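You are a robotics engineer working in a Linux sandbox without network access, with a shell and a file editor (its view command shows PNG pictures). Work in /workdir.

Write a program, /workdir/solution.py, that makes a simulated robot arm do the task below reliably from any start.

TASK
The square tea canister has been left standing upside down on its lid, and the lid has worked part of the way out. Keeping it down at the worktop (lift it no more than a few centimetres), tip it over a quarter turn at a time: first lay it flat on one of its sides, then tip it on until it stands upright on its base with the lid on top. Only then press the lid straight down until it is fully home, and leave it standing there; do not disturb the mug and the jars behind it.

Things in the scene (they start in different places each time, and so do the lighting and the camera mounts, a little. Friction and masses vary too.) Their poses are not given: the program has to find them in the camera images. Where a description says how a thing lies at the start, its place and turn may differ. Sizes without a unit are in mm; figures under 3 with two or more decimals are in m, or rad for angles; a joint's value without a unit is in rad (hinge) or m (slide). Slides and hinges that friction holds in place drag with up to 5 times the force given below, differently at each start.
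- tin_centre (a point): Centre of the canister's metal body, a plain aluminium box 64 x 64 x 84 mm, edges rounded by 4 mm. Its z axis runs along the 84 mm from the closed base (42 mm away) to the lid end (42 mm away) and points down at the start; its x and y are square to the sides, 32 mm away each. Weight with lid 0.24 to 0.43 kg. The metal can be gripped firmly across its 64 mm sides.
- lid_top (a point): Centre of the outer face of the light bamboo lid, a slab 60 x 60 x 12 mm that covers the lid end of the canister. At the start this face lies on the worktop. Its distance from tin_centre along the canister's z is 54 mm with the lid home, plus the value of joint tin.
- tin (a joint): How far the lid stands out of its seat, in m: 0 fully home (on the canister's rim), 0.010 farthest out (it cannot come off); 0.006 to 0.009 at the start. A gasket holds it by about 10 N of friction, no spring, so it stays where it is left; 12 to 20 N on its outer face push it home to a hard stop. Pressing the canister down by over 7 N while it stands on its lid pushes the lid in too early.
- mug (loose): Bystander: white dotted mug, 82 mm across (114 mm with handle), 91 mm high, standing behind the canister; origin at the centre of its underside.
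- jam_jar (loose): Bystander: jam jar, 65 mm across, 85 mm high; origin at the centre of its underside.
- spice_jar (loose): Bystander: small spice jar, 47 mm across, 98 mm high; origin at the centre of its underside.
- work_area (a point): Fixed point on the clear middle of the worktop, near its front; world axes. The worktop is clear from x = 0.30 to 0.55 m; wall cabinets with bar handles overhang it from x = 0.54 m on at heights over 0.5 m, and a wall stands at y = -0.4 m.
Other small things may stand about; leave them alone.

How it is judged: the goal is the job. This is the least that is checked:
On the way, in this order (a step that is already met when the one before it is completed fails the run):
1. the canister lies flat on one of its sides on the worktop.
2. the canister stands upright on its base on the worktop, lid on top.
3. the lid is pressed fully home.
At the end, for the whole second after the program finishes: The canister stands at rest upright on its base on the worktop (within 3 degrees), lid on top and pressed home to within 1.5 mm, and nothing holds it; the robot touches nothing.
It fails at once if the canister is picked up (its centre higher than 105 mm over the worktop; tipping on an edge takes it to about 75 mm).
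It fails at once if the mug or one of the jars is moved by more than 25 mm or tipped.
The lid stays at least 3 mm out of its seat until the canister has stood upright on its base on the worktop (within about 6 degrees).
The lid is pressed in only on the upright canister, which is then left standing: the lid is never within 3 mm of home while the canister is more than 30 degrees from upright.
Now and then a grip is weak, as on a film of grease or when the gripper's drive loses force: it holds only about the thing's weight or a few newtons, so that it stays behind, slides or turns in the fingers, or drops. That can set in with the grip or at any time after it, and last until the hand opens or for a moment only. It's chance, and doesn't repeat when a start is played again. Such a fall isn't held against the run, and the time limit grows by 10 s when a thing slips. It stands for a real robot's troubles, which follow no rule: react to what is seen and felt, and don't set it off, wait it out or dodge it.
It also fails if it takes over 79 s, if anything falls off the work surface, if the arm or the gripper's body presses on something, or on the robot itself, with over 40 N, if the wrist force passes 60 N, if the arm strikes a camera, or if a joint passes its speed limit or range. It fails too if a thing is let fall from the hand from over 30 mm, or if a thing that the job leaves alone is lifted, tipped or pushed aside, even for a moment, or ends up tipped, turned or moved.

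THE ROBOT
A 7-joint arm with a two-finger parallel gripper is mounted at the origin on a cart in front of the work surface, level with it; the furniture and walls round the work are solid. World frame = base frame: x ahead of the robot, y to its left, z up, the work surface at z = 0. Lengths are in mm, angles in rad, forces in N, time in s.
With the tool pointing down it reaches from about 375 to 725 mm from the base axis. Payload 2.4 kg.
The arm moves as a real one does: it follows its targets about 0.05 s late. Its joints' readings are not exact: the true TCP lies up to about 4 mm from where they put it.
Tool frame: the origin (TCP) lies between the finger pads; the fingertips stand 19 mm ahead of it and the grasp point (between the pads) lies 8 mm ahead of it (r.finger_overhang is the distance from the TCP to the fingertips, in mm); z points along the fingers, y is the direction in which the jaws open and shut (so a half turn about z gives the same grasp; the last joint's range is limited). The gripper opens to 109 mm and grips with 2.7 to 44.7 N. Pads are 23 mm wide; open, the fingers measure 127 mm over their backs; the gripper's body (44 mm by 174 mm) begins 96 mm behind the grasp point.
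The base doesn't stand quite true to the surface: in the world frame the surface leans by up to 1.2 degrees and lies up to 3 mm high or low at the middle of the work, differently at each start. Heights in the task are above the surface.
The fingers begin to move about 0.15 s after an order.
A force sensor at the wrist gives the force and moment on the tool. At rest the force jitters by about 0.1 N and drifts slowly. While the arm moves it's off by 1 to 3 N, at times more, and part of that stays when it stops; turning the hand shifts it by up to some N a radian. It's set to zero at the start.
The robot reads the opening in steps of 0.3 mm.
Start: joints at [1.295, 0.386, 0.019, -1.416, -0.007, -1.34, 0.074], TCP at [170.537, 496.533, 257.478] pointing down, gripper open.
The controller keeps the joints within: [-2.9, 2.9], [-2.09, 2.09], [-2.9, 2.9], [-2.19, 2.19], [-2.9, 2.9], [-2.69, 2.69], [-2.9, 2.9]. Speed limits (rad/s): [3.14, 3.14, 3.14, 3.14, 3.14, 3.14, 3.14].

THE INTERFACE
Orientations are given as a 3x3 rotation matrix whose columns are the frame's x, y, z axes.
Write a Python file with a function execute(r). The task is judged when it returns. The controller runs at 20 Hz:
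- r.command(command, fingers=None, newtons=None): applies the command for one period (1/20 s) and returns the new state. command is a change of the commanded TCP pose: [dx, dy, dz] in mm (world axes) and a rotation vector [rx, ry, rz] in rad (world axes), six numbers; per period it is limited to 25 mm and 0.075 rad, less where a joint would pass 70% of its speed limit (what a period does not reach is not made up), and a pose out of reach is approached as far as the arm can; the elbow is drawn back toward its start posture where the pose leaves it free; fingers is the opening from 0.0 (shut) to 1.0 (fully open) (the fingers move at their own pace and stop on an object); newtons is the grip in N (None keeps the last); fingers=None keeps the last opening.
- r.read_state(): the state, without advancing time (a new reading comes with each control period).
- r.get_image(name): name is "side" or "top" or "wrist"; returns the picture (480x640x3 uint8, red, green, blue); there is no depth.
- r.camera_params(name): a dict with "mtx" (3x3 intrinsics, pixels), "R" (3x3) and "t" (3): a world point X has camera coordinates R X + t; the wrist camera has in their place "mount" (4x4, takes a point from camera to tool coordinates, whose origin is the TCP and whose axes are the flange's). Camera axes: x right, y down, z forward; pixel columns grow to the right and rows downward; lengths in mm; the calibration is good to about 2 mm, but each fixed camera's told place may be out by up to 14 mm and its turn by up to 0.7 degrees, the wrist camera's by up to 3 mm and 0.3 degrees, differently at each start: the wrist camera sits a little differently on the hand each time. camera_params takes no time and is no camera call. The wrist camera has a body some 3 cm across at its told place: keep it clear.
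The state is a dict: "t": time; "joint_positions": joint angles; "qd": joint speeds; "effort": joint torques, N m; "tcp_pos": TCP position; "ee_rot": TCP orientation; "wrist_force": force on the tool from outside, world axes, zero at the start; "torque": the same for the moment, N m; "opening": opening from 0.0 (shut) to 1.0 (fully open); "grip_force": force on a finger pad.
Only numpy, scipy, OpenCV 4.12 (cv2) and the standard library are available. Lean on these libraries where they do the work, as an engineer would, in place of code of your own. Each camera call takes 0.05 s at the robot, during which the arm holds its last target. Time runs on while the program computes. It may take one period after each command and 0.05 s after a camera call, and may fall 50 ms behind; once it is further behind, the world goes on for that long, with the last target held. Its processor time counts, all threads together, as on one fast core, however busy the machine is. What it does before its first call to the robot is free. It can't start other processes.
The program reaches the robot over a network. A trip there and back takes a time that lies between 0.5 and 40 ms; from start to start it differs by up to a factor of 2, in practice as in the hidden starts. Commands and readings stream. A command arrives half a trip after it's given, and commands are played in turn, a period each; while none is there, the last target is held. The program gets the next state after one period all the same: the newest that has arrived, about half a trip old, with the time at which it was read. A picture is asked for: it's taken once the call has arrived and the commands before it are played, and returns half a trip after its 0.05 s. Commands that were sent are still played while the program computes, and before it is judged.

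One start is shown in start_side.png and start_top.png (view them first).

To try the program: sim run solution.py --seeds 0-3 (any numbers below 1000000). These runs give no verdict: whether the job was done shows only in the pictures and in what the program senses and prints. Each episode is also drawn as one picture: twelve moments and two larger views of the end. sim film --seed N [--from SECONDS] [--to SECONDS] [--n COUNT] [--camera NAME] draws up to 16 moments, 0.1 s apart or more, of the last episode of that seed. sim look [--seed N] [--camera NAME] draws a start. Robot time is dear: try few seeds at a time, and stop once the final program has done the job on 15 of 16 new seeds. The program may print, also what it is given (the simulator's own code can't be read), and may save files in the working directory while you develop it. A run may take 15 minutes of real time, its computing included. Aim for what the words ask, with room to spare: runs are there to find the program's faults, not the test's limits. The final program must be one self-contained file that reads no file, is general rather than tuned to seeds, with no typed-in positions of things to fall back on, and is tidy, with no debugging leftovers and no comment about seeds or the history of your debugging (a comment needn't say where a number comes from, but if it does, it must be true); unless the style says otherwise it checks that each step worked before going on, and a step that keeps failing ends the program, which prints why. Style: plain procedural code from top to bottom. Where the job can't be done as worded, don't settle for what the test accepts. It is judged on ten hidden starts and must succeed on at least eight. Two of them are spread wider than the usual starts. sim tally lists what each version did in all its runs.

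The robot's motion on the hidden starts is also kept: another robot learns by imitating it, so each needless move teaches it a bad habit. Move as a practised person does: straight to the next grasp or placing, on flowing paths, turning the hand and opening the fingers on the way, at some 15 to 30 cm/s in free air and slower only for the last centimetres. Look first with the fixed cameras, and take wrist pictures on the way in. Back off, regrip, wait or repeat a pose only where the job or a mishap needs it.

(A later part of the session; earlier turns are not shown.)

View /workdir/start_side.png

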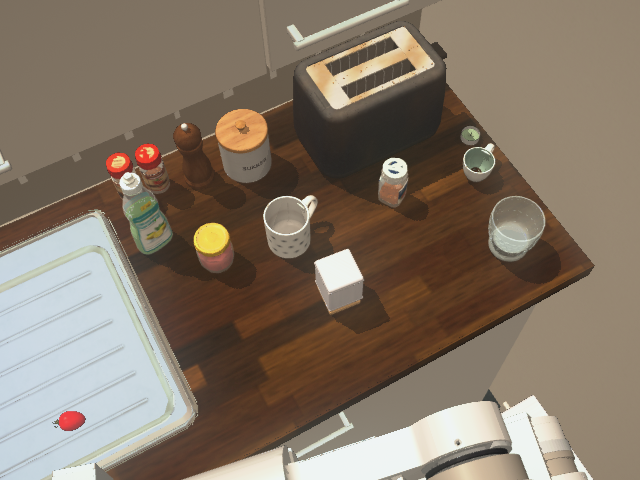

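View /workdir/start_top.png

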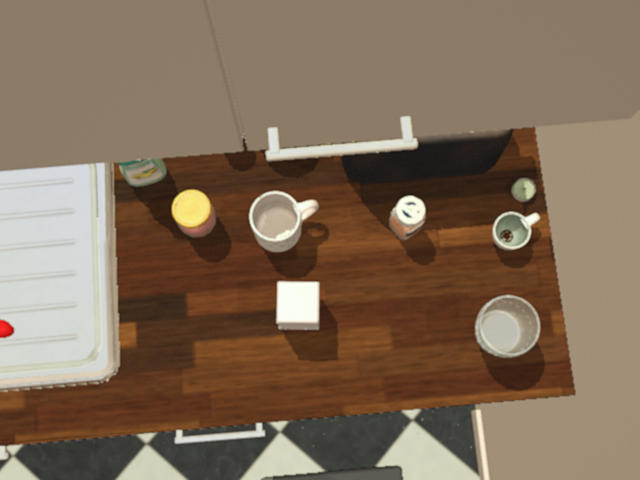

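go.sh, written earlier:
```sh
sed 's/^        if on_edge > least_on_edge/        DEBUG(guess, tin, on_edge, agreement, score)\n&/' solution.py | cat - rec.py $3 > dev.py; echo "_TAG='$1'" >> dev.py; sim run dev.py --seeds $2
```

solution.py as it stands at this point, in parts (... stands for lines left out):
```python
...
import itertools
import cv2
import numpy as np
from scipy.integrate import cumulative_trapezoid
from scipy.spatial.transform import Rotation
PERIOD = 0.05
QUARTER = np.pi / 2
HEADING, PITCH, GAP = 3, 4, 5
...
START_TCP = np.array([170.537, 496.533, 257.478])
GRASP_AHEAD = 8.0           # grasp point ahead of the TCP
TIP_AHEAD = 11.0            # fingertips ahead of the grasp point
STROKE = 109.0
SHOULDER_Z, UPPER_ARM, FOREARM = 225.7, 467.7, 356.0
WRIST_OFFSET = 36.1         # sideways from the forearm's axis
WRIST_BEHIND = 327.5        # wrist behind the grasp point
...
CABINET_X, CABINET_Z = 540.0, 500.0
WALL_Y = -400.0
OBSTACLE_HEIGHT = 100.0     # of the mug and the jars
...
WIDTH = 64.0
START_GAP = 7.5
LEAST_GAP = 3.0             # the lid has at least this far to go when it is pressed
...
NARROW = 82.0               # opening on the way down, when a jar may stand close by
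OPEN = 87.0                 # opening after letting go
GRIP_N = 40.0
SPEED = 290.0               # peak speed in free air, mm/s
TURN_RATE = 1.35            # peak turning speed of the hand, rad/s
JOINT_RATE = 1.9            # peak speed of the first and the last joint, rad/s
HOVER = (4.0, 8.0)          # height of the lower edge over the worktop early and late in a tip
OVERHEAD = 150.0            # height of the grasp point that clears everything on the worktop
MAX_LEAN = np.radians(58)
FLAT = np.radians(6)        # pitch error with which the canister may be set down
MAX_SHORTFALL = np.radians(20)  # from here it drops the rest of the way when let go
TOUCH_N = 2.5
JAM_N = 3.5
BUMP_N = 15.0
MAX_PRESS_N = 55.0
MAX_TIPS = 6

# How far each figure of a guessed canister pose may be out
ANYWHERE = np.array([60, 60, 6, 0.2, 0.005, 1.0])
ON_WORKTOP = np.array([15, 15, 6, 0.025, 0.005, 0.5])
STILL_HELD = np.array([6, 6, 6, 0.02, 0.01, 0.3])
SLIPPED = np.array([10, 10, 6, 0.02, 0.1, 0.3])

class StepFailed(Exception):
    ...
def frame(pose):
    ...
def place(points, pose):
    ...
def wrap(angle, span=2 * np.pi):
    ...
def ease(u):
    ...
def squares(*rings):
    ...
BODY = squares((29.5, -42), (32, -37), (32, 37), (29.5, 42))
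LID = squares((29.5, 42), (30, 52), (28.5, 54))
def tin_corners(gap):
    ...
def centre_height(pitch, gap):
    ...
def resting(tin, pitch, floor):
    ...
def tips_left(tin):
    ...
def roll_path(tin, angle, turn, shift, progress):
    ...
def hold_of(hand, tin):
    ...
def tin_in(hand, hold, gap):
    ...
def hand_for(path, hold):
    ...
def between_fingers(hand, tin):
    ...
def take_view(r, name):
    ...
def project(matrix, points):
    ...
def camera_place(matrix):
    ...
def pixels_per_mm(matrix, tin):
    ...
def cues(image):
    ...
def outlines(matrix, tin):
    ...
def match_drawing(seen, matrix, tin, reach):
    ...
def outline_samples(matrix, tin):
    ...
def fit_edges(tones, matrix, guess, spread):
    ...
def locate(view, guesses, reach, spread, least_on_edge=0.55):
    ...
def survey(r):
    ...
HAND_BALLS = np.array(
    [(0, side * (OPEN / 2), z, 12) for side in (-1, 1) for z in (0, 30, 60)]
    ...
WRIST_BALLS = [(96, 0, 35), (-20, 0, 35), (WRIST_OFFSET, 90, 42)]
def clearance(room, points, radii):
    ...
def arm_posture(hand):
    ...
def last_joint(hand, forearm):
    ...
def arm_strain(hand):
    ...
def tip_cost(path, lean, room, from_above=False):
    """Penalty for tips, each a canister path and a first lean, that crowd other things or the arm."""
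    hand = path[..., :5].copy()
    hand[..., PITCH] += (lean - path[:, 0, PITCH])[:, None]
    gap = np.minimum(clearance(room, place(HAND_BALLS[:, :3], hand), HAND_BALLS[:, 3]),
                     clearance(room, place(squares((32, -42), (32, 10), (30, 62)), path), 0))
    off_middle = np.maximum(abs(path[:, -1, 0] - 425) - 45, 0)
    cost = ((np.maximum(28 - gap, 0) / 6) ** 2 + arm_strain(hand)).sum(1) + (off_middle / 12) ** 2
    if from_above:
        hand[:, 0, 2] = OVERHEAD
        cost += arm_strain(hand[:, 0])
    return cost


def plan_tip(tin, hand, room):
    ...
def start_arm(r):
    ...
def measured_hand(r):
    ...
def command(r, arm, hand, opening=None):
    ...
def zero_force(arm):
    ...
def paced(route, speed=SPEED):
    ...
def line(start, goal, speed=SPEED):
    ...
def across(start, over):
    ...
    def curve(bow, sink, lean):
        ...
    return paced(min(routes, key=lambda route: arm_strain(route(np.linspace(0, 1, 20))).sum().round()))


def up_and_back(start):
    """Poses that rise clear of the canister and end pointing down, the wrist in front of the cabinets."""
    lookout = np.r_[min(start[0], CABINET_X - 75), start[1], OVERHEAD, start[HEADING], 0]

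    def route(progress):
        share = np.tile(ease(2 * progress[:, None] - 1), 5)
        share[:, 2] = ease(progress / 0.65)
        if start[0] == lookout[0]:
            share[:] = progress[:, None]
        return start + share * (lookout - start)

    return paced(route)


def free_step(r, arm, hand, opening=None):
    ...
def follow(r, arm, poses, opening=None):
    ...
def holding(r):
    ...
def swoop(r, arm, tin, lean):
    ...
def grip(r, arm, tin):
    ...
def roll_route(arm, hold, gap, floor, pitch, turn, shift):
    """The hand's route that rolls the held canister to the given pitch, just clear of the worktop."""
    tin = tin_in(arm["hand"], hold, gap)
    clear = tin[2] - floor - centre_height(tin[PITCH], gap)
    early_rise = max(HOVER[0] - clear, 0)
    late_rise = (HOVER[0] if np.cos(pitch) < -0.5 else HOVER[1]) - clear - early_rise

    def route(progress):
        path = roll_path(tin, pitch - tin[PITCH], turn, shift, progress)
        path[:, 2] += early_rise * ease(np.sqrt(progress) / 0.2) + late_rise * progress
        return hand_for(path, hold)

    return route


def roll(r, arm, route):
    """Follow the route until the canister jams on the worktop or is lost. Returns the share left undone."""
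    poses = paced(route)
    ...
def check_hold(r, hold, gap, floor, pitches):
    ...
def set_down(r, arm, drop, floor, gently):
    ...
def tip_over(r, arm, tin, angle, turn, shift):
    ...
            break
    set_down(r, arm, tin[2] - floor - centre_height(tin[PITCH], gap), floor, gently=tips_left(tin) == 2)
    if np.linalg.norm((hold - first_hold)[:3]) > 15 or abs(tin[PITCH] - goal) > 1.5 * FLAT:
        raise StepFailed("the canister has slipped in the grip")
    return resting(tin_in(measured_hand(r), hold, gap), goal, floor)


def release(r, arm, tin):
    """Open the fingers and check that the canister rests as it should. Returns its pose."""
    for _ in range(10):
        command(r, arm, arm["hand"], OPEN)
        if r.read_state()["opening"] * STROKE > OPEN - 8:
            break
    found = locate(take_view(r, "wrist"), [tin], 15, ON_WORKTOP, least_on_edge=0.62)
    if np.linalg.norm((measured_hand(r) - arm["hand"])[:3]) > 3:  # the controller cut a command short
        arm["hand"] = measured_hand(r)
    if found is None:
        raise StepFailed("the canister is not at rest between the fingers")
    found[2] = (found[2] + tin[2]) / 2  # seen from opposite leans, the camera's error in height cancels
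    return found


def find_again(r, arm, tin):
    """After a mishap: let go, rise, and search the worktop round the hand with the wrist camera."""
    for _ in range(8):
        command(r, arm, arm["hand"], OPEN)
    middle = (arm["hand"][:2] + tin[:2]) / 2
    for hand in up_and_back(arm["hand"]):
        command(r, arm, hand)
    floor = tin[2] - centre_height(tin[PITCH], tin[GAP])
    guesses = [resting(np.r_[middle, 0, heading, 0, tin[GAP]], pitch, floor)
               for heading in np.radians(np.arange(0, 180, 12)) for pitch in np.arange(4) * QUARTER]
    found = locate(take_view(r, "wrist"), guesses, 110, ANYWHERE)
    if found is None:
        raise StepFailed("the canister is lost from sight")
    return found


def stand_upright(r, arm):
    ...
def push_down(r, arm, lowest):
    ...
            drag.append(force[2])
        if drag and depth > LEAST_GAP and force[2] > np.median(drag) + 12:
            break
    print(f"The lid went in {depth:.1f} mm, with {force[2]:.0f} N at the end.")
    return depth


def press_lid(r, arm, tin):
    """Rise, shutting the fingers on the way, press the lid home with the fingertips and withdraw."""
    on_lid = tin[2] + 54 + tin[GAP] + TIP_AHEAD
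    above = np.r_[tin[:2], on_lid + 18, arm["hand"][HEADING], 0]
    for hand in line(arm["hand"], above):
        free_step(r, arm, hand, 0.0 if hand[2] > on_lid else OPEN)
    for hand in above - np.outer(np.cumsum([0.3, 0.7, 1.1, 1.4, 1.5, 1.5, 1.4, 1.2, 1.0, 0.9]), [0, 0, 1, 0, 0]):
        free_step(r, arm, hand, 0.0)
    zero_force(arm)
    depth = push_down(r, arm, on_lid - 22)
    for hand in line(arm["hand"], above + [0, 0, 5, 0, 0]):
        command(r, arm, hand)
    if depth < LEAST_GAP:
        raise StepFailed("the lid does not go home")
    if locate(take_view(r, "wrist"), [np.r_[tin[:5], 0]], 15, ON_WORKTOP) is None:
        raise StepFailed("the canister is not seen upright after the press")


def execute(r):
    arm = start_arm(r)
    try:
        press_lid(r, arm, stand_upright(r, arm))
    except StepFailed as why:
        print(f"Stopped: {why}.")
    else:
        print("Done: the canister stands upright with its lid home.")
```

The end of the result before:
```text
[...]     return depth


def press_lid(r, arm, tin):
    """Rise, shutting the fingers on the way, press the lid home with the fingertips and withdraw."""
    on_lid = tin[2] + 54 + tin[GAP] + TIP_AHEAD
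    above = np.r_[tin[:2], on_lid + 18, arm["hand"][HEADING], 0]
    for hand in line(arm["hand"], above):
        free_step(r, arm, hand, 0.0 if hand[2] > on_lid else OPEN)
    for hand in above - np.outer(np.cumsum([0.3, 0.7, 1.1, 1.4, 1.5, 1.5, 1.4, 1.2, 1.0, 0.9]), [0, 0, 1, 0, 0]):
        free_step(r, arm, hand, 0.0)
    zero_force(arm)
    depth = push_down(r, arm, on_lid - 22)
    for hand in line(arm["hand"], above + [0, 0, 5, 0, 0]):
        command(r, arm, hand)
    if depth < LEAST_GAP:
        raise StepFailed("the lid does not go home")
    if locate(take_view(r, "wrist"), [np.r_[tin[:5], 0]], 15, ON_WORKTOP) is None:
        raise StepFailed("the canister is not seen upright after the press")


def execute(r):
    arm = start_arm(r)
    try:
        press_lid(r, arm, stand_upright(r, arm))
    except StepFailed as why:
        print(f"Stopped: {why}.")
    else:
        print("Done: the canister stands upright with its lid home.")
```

```bash
cd /workdir; python3 - <<'E'
s=open('/workdir/solution.py').read()
def rep(a,b):
    global s
    assert s.count(a)==1,a
    s=s.replace(a,b)
def between(a,b,new):
    global s
    i=s.index(a);j=s.index(b,i);s=s[:i]+new+s[j:]
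rep("MAX_PRESS_N = 55.0\nMAX_TIPS = 6\n","MAX_PRESS_N = 54.0\nMAX_TIPS = 6\nMAX_PRESSES = 2\n")
rep("MAX_SHORTFALL = np.radians(20)  # from here it drops the rest of the way when let go","MAX_SHORTFALL = np.radians(20)  # this far short of a quarter turn it settles by itself when let go")
between('def release','    found = locate(take_view(r, "wrist"), [tin], 15, ON_WORKTOP, least','''def let_go(r, arm):
    for _ in range(20):
        command(r, arm, arm["hand"], OPEN)
        if r.read_state()["opening"] * STROKE > OPEN - 8:
            return


def release(r, arm, tin):
    """Open the fingers and check that the canister rests as it should. Returns its pose."""
    let_go(r, arm)
''')
rep('''    for _ in range(8):
        command(r, arm, arm["hand"], OPEN)
    middle''','''    let_go(r, arm)
    middle''')
between('def press_lid','def execute','''def press_lid(r, arm, tin):
    """Rise, shutting the fingers on the way, press the lid home with the fingertips and withdraw."""
    up = np.array([0, 0, 1, 0, 0])
    for _ in range(MAX_PRESSES):
        on_lid = np.r_[tin[:2], tin[2] + LID[:, 2].max() + START_GAP + TIP_AHEAD, arm["hand"][HEADING], 0]
        for hand in line(arm["hand"], on_lid + 18 * up):
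            free_step(r, arm, hand, 0.0 if hand[2] > on_lid[2] else OPEN)
        for sink in (0.3, 0.7, 1.1, 1.4, 1.5, 1.5, 1.4, 1.2, 1.0, 0.9):  # mm a period, easing into the push
            free_step(r, arm, arm["hand"] - sink * up)
        zero_force(arm)
        depth = push_down(r, arm, on_lid[2] - 22)
        for hand in line(arm["hand"], on_lid + 23 * up):
            command(r, arm, hand)
        tin = locate(take_view(r, "wrist"), [np.r_[tin[:GAP], 0]], 30, ON_WORKTOP)
        if tin is None:
            raise StepFailed("the canister is not seen upright after the press")
        if depth > LEAST_GAP:
            return
    raise StepFailed("the lid does not slide in")


''')
rep('''    def route(progress):
        share = np.tile(ease(2 * progress[:, None] - 1), 5)
        share[:, 2] = ease(progress / 0.65)
        if start[0] == lookout[0]:
            share[:] = progress[:, None]
''','''    if lookout[0] == start[0]:
        return line(start, lookout)

    def route(progress):
        share = np.tile(ease(2 * progress[:, None] - 1), 5)
        share[:, 2] = ease(progress / 0.65)
''')
rep("lookout = np.r_[min(start[0], CABINET_X - 75), start[1], OVERHEAD, start[HEADING], 0]\n\n","lookout = np.r_[min(start[0], CABINET_X - 75), start[1], OVERHEAD, start[HEADING], 0]\n")
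rep("    return cost\n\ndef","    return cost\n\n\ndef") if "    return cost\n\ndef" in s else None
open('/workdir/solution.py','w').write(s)
E
sed -i 's/a\[2:4\]/a[2:4]/' rec.py
sh go.sh f 34-35; sed -i '/^_press=/,$d' weak.py
t(){ (cat weak.py; echo "_SC=$3") > w_.py; sh go.sh $1 $2 w_.py; }
t G 42 "(1,0,999,'low')"; t H 83 "(1,14,22,66)"
```

```text
seed 34: ran (18.62 s, 0.45 s of it while the program computed)
  peaks (forces smoothed over 0.04 s; joint_speed as a share of its limit): {'wrist_N': 29.19, 'joint_speed': 0.58}
  printed:
    log f_222369
      loc n=30 [450.47 184.17  62.05   0.05   3.14   7.5 ]  [1.   0.99]
      plan [ 93.  35. -90.   0.] [  0. -30.]
      loc n=1 [456.56 192.44  64.65   1.59  -3.14   7.48] [ 6.09  8.27  2.6  -0.03 -0.   -0.02] [0.98 0.91]
      loc n=1 [455.19 194.15  64.55   1.58  -3.14   7.5 ] [-1.38  1.71 -0.1  -0.01 -0.    0.02] [0.92 0.91]
      loc n=1 [456.31  72.1   41.19   1.6   -4.71   7.5 ] [ 0.21  0.   -1.01  0.01 -0.   -0.  ] [0.9  0.93]
      loc n=1 [457.3   75.33  29.65   1.59  -4.71   7.52] [ 0.56  0.16 -5.27  0.01 -0.    0.02] [0.92 0.89]
    The canister lies on its side.
      plan [ 91.  45. -90.   0.] [0. 0.]
      loc n=1 [455.61  77.34  34.53   1.58   1.57   7.52] [-1.69  2.01  2.24 -0.01  0.    0.  ] [0.83 0.96]
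      loc n=1 [456.21   1.55  52.75   1.59   0.01   7.53] [ 0.46 -0.62 -0.11  0.    0.    0.  ] [0.94 0.9 ]
      loc n=1 [458.62   5.28  39.83   1.58   0.     7.54] [ 0.86 -0.21 -5.34 -0.    0.    0.02] [0.95 0.94]
    The canister stands on its base.
    The lid went in 7.7 mm, with 28 N at the end.
      loc n=1 [456.79   6.44  45.5    1.58   0.     0.05] [-1.83  1.16  3.01 -0.   -0.    0.05] [0.9  0.65]
    Done: the canister stands upright with its lid home.
seed 35: ran (18.33 s, 0.47 s of it while the program computed)
  peaks (forces smoothed over 0.04 s; joint_speed as a share of its limit): {'wrist_N': 25.25, 'joint_speed': 0.52}
  printed:
    log f_146968
      loc n=30 [515.47   0.9   62.16   0.78   3.14   7.5 ]  [1. 1.]
      plan [ 45. -45.  90.  75.] [-60.   0.]
      loc n=1 [515.6   -5.5   63.2    0.77  -3.14   7.5 ] [ 0.13 -6.41  1.04 -0.02 -0.    0.  ] [1.   0.94]
      loc n=1 [516.32  -5.14  61.53   0.77  -3.14   7.5 ] [ 0.72  0.36 -1.67 -0.    0.    0.  ] [0.93 0.92]
      loc n=1 [472.84  78.73  37.1    2.07  -1.57   7.5 ] [-0.14 -0.08 -0.47 -0.    0.    0.  ] [0.87 0.97]
      loc n=1 [474.71  77.13  36.96   2.07  -1.57   7.5 ] [ 0.15 -0.6   5.25 -0.    0.    0.  ] [0.82 0.95]
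    The canister lies on its side.
      plan [119. -45.  90.   0.] [0. 0.]
      loc n=1 [474.66  78.61  28.94   2.07  -1.57   7.09] [-0.04  1.48 -5.4  -0.    0.   -0.41] [0.94 0.9 ]
      loc n=1 [438.07 142.94  45.19   2.07  -0.     7.06] [-0.36  0.13  0.01  0.    0.   -0.04] [0.95 0.91]
      loc n=1 [441.74 139.62  44.55   2.07   0.     7.16] [ 0.85 -0.98  5.85  0.   -0.    0.07] [0.83 0.88]
    The canister stands on its base.
    The lid went in 6.5 mm, with 24 N at the end.
      loc n=1 [439.66 142.41  46.21   2.07   0.     0.04] [-2.08  2.79  4.59 -0.   -0.    0.04] [0.9  0.63]
    Done: the canister stands upright with its lid home.
seed 34 drawn, picture: /workdir/pics/film_24_34.png
seed 35 drawn, picture: /workdir/pics/film_24_35.png
2 run
seed 42: ran (18.92 s, 0.43 s of it while the program computed)
  peaks (forces smoothed over 0.04 s; joint_speed as a share of its limit): {'wrist_N': 25.33, 'joint_speed': 0.54}
  printed:
    log G_296236
      loc n=30 [446.11 -64.05  61.85   1.28   3.14   7.5 ]  [1. 1.]
      plan [ 73. -35.  90.  35.] [0. 0.]
      loc n=1 [441.1  -61.29  64.59   1.27  -3.14   7.5 ] [-5.01  2.76  2.74 -0.01 -0.    0.  ] [1. 1.]
      loc n=1 [439.69 -60.31  65.67   1.28  -3.14   7.5 ] [-1.41  0.98  1.08  0.   -0.    0.  ] [1.   0.98]
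      loc n=1 [440.28  32.38  43.14   1.87  -1.58   7.5 ] [-1.04  1.04  0.05 -0.01 -0.    0.  ] [0.97 0.98]
      loc n=1 [441.84  28.17  38.75   1.87  -1.57   7.5 ] [-0.56  0.07  1.49 -0.   -0.    0.  ] [0.86 0.99]
    The canister lies on its side.
      plan [107. -45.  90.   0.] [0. 0.]
      loc n=1 [441.45  25.39  31.83   1.88  -1.57   7.5 ] [-0.39 -2.78 -6.18  0.   -0.    0.  ] [0.82 0.91]
      loc n=1 [418.65  94.9   48.18   1.88  -0.01   7.6 ] [-0.05  0.09 -0.7   0.   -0.01  0.1 ] [0.93 0.91]
      loc n=1 [421.23  92.33  46.02   1.87  -0.     7.44] [ 0.04 -0.7   4.39  0.01 -0.   -0.06] [0.93 0.9 ]
    The canister stands on its base.
    The lid went in 6.5 mm, with 24 N at the end.
      loc n=1 [420.13  95.2   48.59   1.87  -0.     0.05] [-1.1   2.88  4.76 -0.   -0.    0.05] [0.91 0.68]
    Done: the canister stands upright with its lid home.
seed 42 drawn, picture: /workdir/pics/film_25_42.png
1 run
seed 83: ran (18.32 s, 0.93 s of it while the program computed)
  peaks (forces smoothed over 0.04 s; joint_speed as a share of its limit): {'wrist_N': 27.46, 'joint_speed': 0.57}
  printed:
    log H_489828
      loc n=30 [523.71  37.39  61.48   1.15   3.14   7.5 ]  [1.   0.98]
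      plan [ 66. -45.  90.  55.] [-60.   0.]
      loc n=1 [501.57  17.6   65.7    1.13   3.14   7.5 ] [-22.14 -19.79   4.22  -0.02  -0.     0.  ] [1.   0.95]
      loc n=1 [500.68  19.48  64.77   1.13   3.14   7.5 ] [-0.88  1.87 -0.93  0.   -0.    0.  ] [0.93 0.93]
      roll undone 0.30 t 6.1917
      loc n=1 None  [0.53 0.63]
      loc n=50 [462.46 102.43  37.9    1.8    4.75   7.49]  [0.99 0.91]
    Looking again: the canister has slipped in the grip.
      loc n=60 [461.77 101.73  37.21   1.77   4.71   7.2 ]  [0.99 0.87]
    The canister lies on its side.
      plan [102. -55.  90.  18.] [0. 0.]
      loc n=1 [462.18  98.96  34.67   1.78  -1.57   6.87] [ 0.41 -2.77 -2.54  0.    0.   -0.33] [1.   0.96]
      loc n=1 [459.99  98.67  33.18   1.79  -1.57   7.16] [-2.19 -0.28 -1.49  0.01 -0.    0.28] [0.95 0.9 ]
      loc n=1 [431.39 170.63  49.7    2.09  -0.02   7.21] [-0.34  0.84 -0.49 -0.01 -0.    0.06] [0.94 0.81]
      loc n=1 [435.44 162.38  45.61   2.07  -0.     7.39] [ 0.1  -0.98  2.04 -0.01 -0.    0.23] [0.92 0.84]
    The canister stands on its base.
    The lid went in 7.1 mm, with 26 N at the end.
      loc n=1 [434.18 163.88  49.38   2.07  -0.     0.06] [-1.26  1.5   4.79 -0.   -0.    0.06] [0.91 0.6 ]
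    Done: the canister stands upright with its lid home.
seed 83 drawn, picture: /workdir/pics/film_26_83.png
1 run
```

```bash
cd /workdir; python3 -m pyflakes solution.py 2>/dev/null; awk 'length>120' solution.py; sim run solution.py --seeds 1000-1007
```

```text
seed 1000: ran (20.19 s, 0.47 s of it while the program computed)
  peaks (forces smoothed over 0.04 s; joint_speed as a share of its limit): {'wrist_N': 28.27, 'joint_speed': 0.53}
  printed:
    The canister lies on its side.
    The canister stands on its base.
    The lid went in 7.2 mm, with 28 N at the end.
    Done: the canister stands upright with its lid home.
seed 1001: ran (18.7 s, 0.42 s of it while the program computed)
  peaks (forces smoothed over 0.04 s; joint_speed as a share of its limit): {'wrist_N': 27.95, 'joint_speed': 0.5}
  printed:
    The canister lies on its side.
    The canister stands on its base.
    The lid went in 6.5 mm, with 26 N at the end.
    Done: the canister stands upright with its lid home.
seed 1002: ran (19.47 s, 0.5 s of it while the program computed)
  peaks (forces smoothed over 0.04 s; joint_speed as a share of its limit): {'wrist_N': 28.79, 'joint_speed': 0.65}
  printed:
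    The canister lies on its side.
    The canister stands on its base.
    The lid went in 7.6 mm, with 26 N at the end.
    Done: the canister stands upright with its lid home.
seed 1003: ran (19.02 s, 0.45 s of it while the program computed)
  peaks (forces smoothed over 0.04 s; joint_speed as a share of its limit): {'wrist_N': 30.0, 'joint_speed': 0.64}
  printed:
    The canister lies on its side.
    The canister stands on its base.
    The lid went in 7.7 mm, with 29 N at the end.
    Done: the canister stands upright with its lid home.
seed 1004: ran (19.62 s, 0.39 s of it while the program computed)
  peaks (forces smoothed over 0.04 s; joint_speed as a share of its limit): {'wrist_N': 27.66, 'joint_speed': 0.62}
  printed:
    The canister lies on its side.
    The canister stands on its base.
    The lid went in 8.7 mm, with 27 N at the end.
    Done: the canister stands upright with its lid home.
seed 1005: ran (17.92 s, 0.44 s of it while the program computed)
  peaks (forces smoothed over 0.04 s; joint_speed as a share of its limit): {'wrist_N': 25.64, 'joint_speed': 0.58}
  printed:
    The canister lies on its side.
    The canister stands on its base.
    The lid went in 8.8 mm, with 25 N at the end.
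    Done: the canister stands upright with its lid home.
seed 1006: ran (19.4 s, 0.42 s of it while the program computed)
  peaks (forces smoothed over 0.04 s; joint_speed as a share of its limit): {'wrist_N': 26.63, 'joint_speed': 0.59}
  printed:
    The canister lies on its side.
    The canister stands on its base.
    The lid went in 8.7 mm, with 26 N at the end.
    Done: the canister stands upright with its lid home.
seed 1007: ran (19.32 s, 0.45 s of it while the program computed)
  peaks (forces smoothed over 0.04 s; joint_speed as a share of its limit): {'wrist_N': 23.86, 'joint_speed': 0.56}
  printed:
    The canister lies on its side.
    The canister stands on its base.
    The lid went in 8.0 mm, with 24 N at the end.
    Done: the canister stands upright with its lid home.
seed 1000 drawn, picture: /workdir/pics/film_34_1000.png
seed 1001 drawn, picture: /workdir/pics/film_34_1001.png
seed 1002 drawn, picture: /workdir/pics/film_34_1002.png
seed 1003 drawn, picture: /workdir/pics/film_34_1003.png
seed 1004 drawn, picture: /workdir/pics/film_34_1004.png
seed 1005 drawn, picture: /workdir/pics/film_34_1005.png
seed 1006 drawn, picture: /workdir/pics/film_34_1006.png
seed 1007 drawn, picture: /workdir/pics/film_34_1007.png
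8 run
```

```bash
cd /workdir; sim run solution.py --seeds 1008-1015 | grep -v drawn; python3 - <<'E'
import cv2,glob,numpy as np
o=[]
for s in range(1000,1016):
    im=cv2.imread(sorted(glob.glob(f'pics/film_*_{s}.png'))[-1]);a=np.hstack([im[:225,:300],cv2.resize(im[675:,:600],(300,225)),im[450:675,900:]]);cv2.putText(a,str(s),(305,220),0,.6,(0,255,0));o.append(a)
cv2.imwrite('m.png',np.vstack([np.hstack(o[i:i+2]) for i in range(0,16,2)]))
E
sim film --seed 1002 --from 3 --to 17 --n 16 --camera wrist
```

View /workdir/m.png

```text
seed 1008: ran (19.09 s, 0.46 s of it while the program computed)
  peaks (forces smoothed over 0.04 s; joint_speed as a share of its limit): {'wrist_N': 25.9, 'joint_speed': 0.6}
  printed:
    The canister lies on its side.
    The canister stands on its base.
    The lid went in 7.1 mm, with 25 N at the end.
    Done: the canister stands upright with its lid home.
seed 1009: ran (20.13 s, 0.47 s of it while the program computed)
  peaks (forces smoothed over 0.04 s; joint_speed as a share of its limit): {'wrist_N': 27.71, 'joint_speed': 0.62}
  printed:
    The canister lies on its side.
    The canister stands on its base.
    The lid went in 7.6 mm, with 27 N at the end.
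    Done: the canister stands upright with its lid home.
seed 1010: ran (18.37 s, 0.45 s of it while the program computed)
  peaks (forces smoothed over 0.04 s; joint_speed as a share of its limit): {'wrist_N': 27.55, 'joint_speed': 0.58}
  printed:
    The canister lies on its side.
    The canister stands on its base.
    The lid went in 7.3 mm, with 26 N at the end.
    Done: the canister stands upright with its lid home.
seed 1011: ran (18.67 s, 0.49 s of it while the program computed)
  peaks (forces smoothed over 0.04 s; joint_speed as a share of its limit): {'wrist_N': 25.83, 'joint_speed': 0.54}
  printed:
    The canister lies on its side.
    The canister stands on its base.
    The lid went in 6.6 mm, with 24 N at the end.
    Done: the canister stands upright with its lid home.
seed 1012: ran (19.79 s, 0.33 s of it while the program computed)
  peaks (forces smoothed over 0.04 s; joint_speed as a share of its limit): {'wrist_N': 24.63, 'joint_speed': 0.61}
  printed:
    The canister lies on its side.
    The canister stands on its base.
    The lid went in 8.7 mm, with 25 N at the end.
    Done: the canister stands upright with its lid home.
seed 1013: ran (17.96 s, 0.47 s of it while the program computed)
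  peaks (forces smoothed over 0.04 s; joint_speed as a share of its limit): {'wrist_N': 26.18, 'joint_speed': 0.6}
  printed:
    The canister lies on its side.
    The canister stands on its base.
    The lid went in 9.2 mm, with 25 N at the end.
    Done: the canister stands upright with its lid home.
seed 1014: ran (20.11 s, 0.43 s of it while the program computed)
  peaks (forces smoothed over 0.04 s; joint_speed as a share of its limit): {'wrist_N': 25.14, 'joint_speed': 0.59}
  printed:
    The canister lies on its side.
    The canister stands on its base.
    The lid went in 7.8 mm, with 26 N at the end.
    Done: the canister stands upright with its lid home.
seed 1015: ran (18.77 s, 0.43 s of it while the program computed)
  peaks (forces smoothed over 0.04 s; joint_speed as a share of its limit): {'wrist_N': 25.99, 'joint_speed': 0.6}
  printed:
    The canister lies on its side.
    The canister stands on its base.
    The lid went in 6.4 mm, with 25 N at the end.
    Done: the canister stands upright with its lid home.
8 run
picture: /workdir/pics/part_0_1002.png
```

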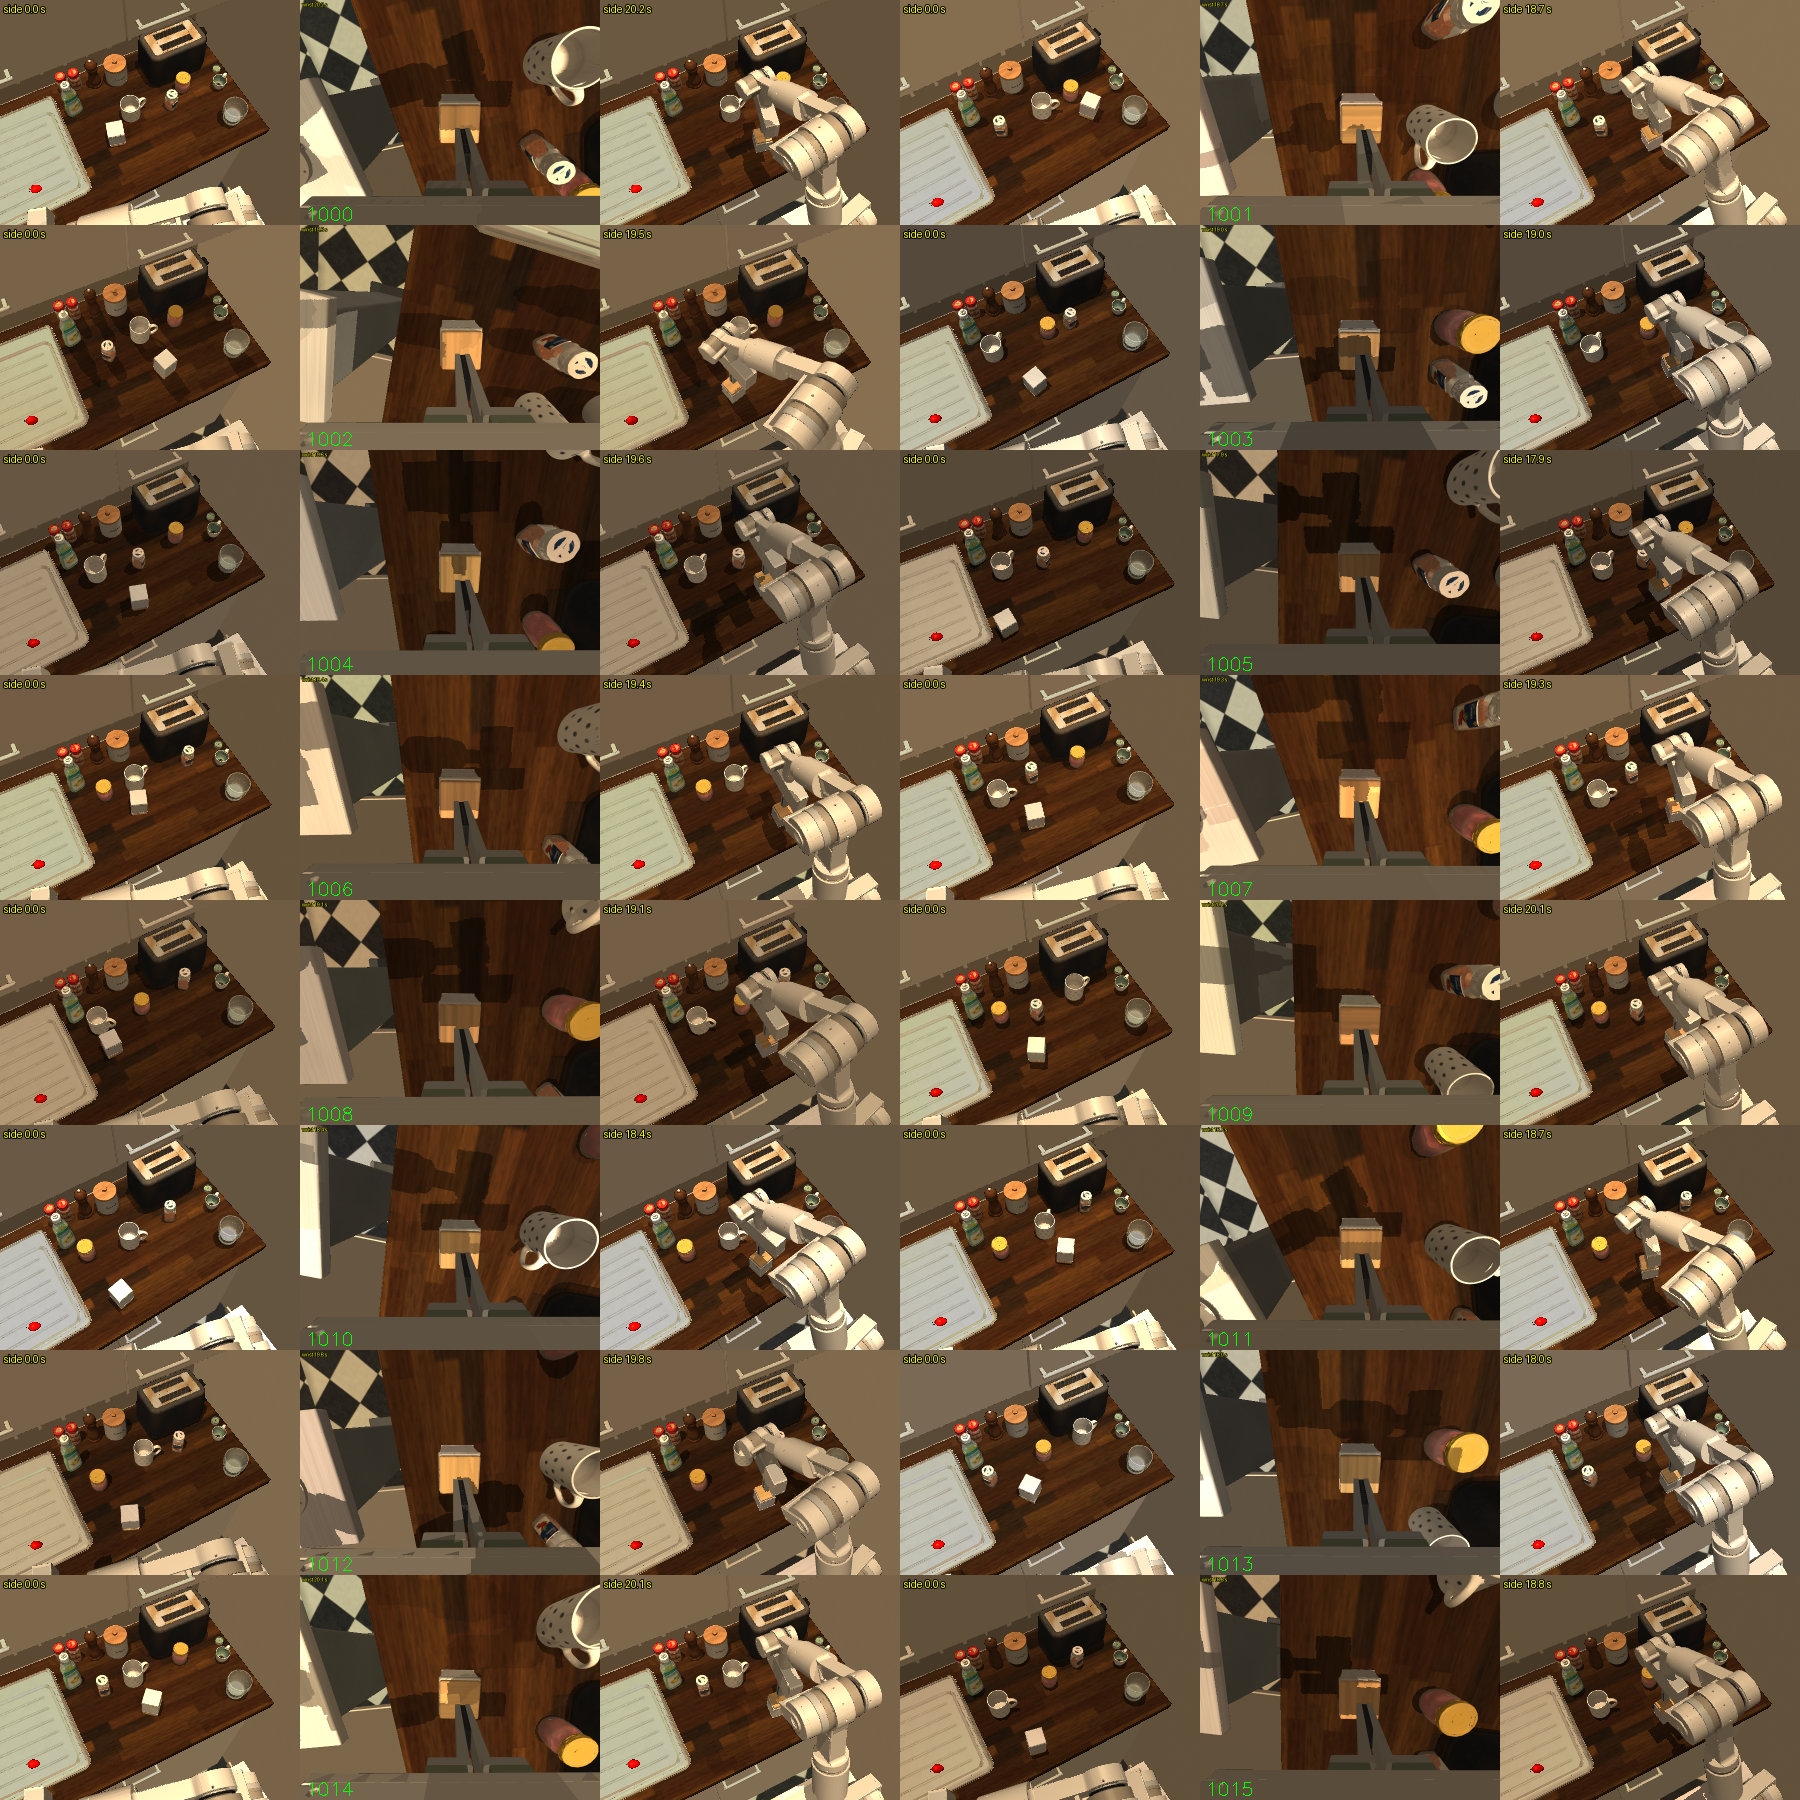

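View /workdir/pics/part_0_1002.png

```bash
cd /workdir; sim tally | tail -30; grep -n -i "debug\|seed\|open(" solution.py; mkdir -p scratch; mv d tops *.sh m.png m2.png $(ls *.py | grep -v '^solution.py$') scratch/; rm -rf __pycache__; ls
```

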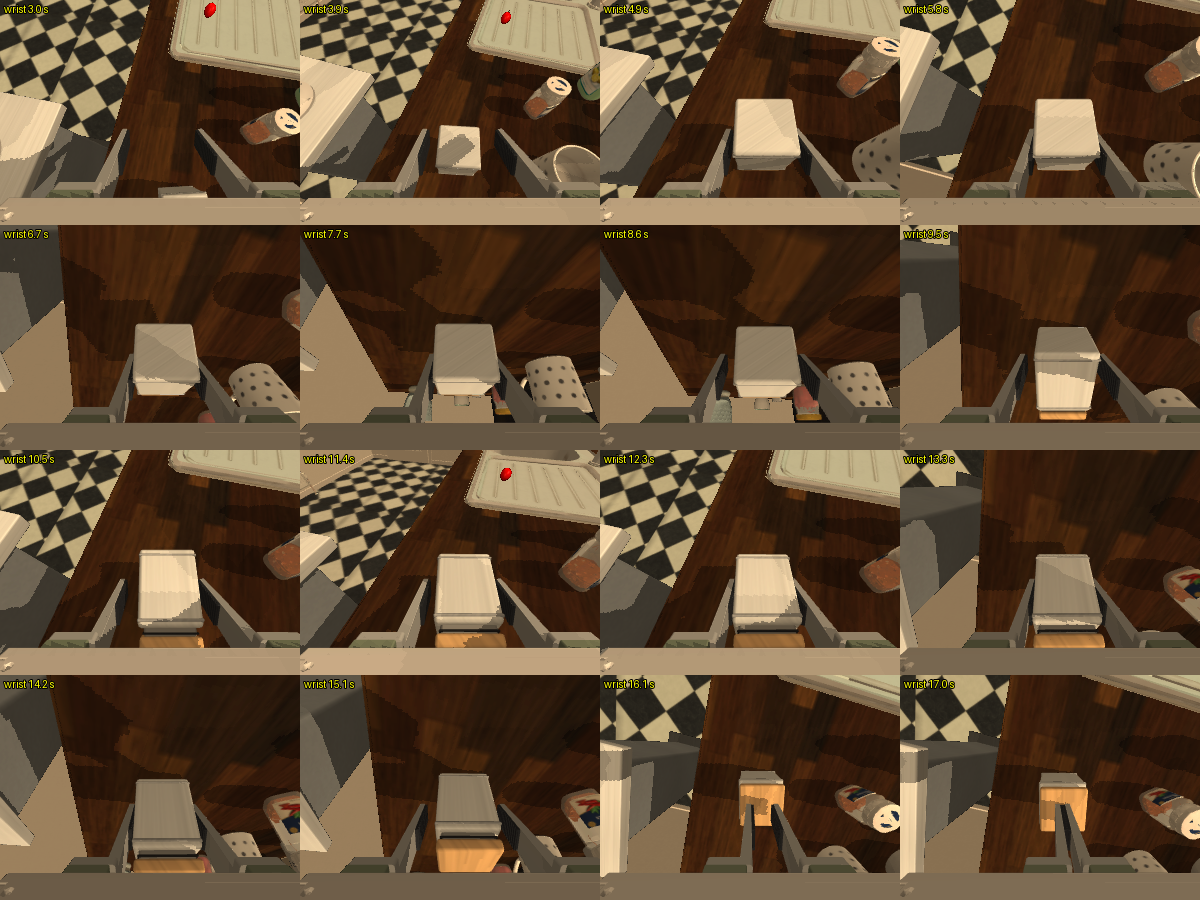

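```text
versions 1-2: 3 runs
version 3, dev.py: 1 runs, on seeds 0; peak wrist force 48 N, highest fall 0 mm, largest shift of a thing to be left alone 0 mm
version 4, dev.py: 4 runs, on seeds 3,5,11-12; peak wrist force 26 N, highest fall 0 mm, largest shift of a thing to be left alone 0 mm
version 5, dev.py: 4 runs, on seeds 2-4,14; peak wrist force 29 N, highest fall 0 mm, largest shift of a thing to be left alone 0 mm
version 6, dev.py: 1 runs, on seeds 6; peak wrist force 26 N, highest fall 0 mm, largest shift of a thing to be left alone 0 mm
version 7, dev.py: 1 runs, on seeds 7; peak wrist force 26 N, highest fall 0 mm, largest shift of a thing to be left alone 0 mm
version 8, dev.py: 1 runs, on seeds 8; peak wrist force 28 N, highest fall 0 mm, largest shift of a thing to be left alone 0 mm
version 9, dev.py: 1 runs, on seeds 20; peak wrist force 28 N, highest fall 7 mm, largest shift of a thing to be left alone 0 mm
version 10, dev.py: 6 runs, on seeds 30-35; peak wrist force 26 N, highest fall 0 mm, largest shift of a thing to be left alone 0 mm
version 11, dev.py: 2 runs, on seeds 34-35; peak wrist force 29 N, highest fall 0 mm, largest shift of a thing to be left alone 0 mm
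version 12, dev.py: 1 runs, on seeds 42; peak wrist force 25 N, highest fall 0 mm, largest shift of a thing to be left alone 0 mm
version 13, dev.py: 1 runs, on seeds 83; peak wrist force 28 N, highest fall 0 mm, largest shift of a thing to be left alone 0 mm
version 14, solution.py as it stands: 16 runs, on seeds 1000-1015; peak wrist force 30 N, highest fall 0 mm, largest shift of a thing to be left alone 0 mm
pics
scratch
solution.py
start_side.png
start_top.png
```

```bash
cd /workdir && python3 -m py_compile solution.py && wc -l solution.py && grep -n -i -E "seed|debug|open\(|imwrite" solution.py; sim tally | tail -40
```

```text
746 solution.py
versions 1-2: 3 runs
version 3, dev.py: 1 runs, on seeds 0; peak wrist force 48 N, highest fall 0 mm, largest shift of a thing to be left alone 0 mm
version 4, dev.py: 4 runs, on seeds 3,5,11-12; peak wrist force 26 N, highest fall 0 mm, largest shift of a thing to be left alone 0 mm
version 5, dev.py: 4 runs, on seeds 2-4,14; peak wrist force 29 N, highest fall 0 mm, largest shift of a thing to be left alone 0 mm
version 6, dev.py: 1 runs, on seeds 6; peak wrist force 26 N, highest fall 0 mm, largest shift of a thing to be left alone 0 mm
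version 7, dev.py: 1 runs, on seeds 7; peak wrist force 26 N, highest fall 0 mm, largest shift of a thing to be left alone 0 mm
version 8, dev.py: 1 runs, on seeds 8; peak wrist force 28 N, highest fall 0 mm, largest shift of a thing to be left alone 0 mm
version 9, dev.py: 1 runs, on seeds 20; peak wrist force 28 N, highest fall 7 mm, largest shift of a thing to be left alone 0 mm
version 10, dev.py: 6 runs, on seeds 30-35; peak wrist force 26 N, highest fall 0 mm, largest shift of a thing to be left alone 0 mm
version 11, dev.py: 2 runs, on seeds 34-35; peak wrist force 29 N, highest fall 0 mm, largest shift of a thing to be left alone 0 mm
version 12, dev.py: 1 runs, on seeds 42; peak wrist force 25 N, highest fall 0 mm, largest shift of a thing to be left alone 0 mm
version 13, dev.py: 1 runs, on seeds 83; peak wrist force 28 N, highest fall 0 mm, largest shift of a thing to be left alone 0 mm
version 14, solution.py as it stands: 16 runs, on seeds 1000-1015; peak wrist force 30 N, highest fall 0 mm, largest shift of a thing to be left alone 0 mm
```

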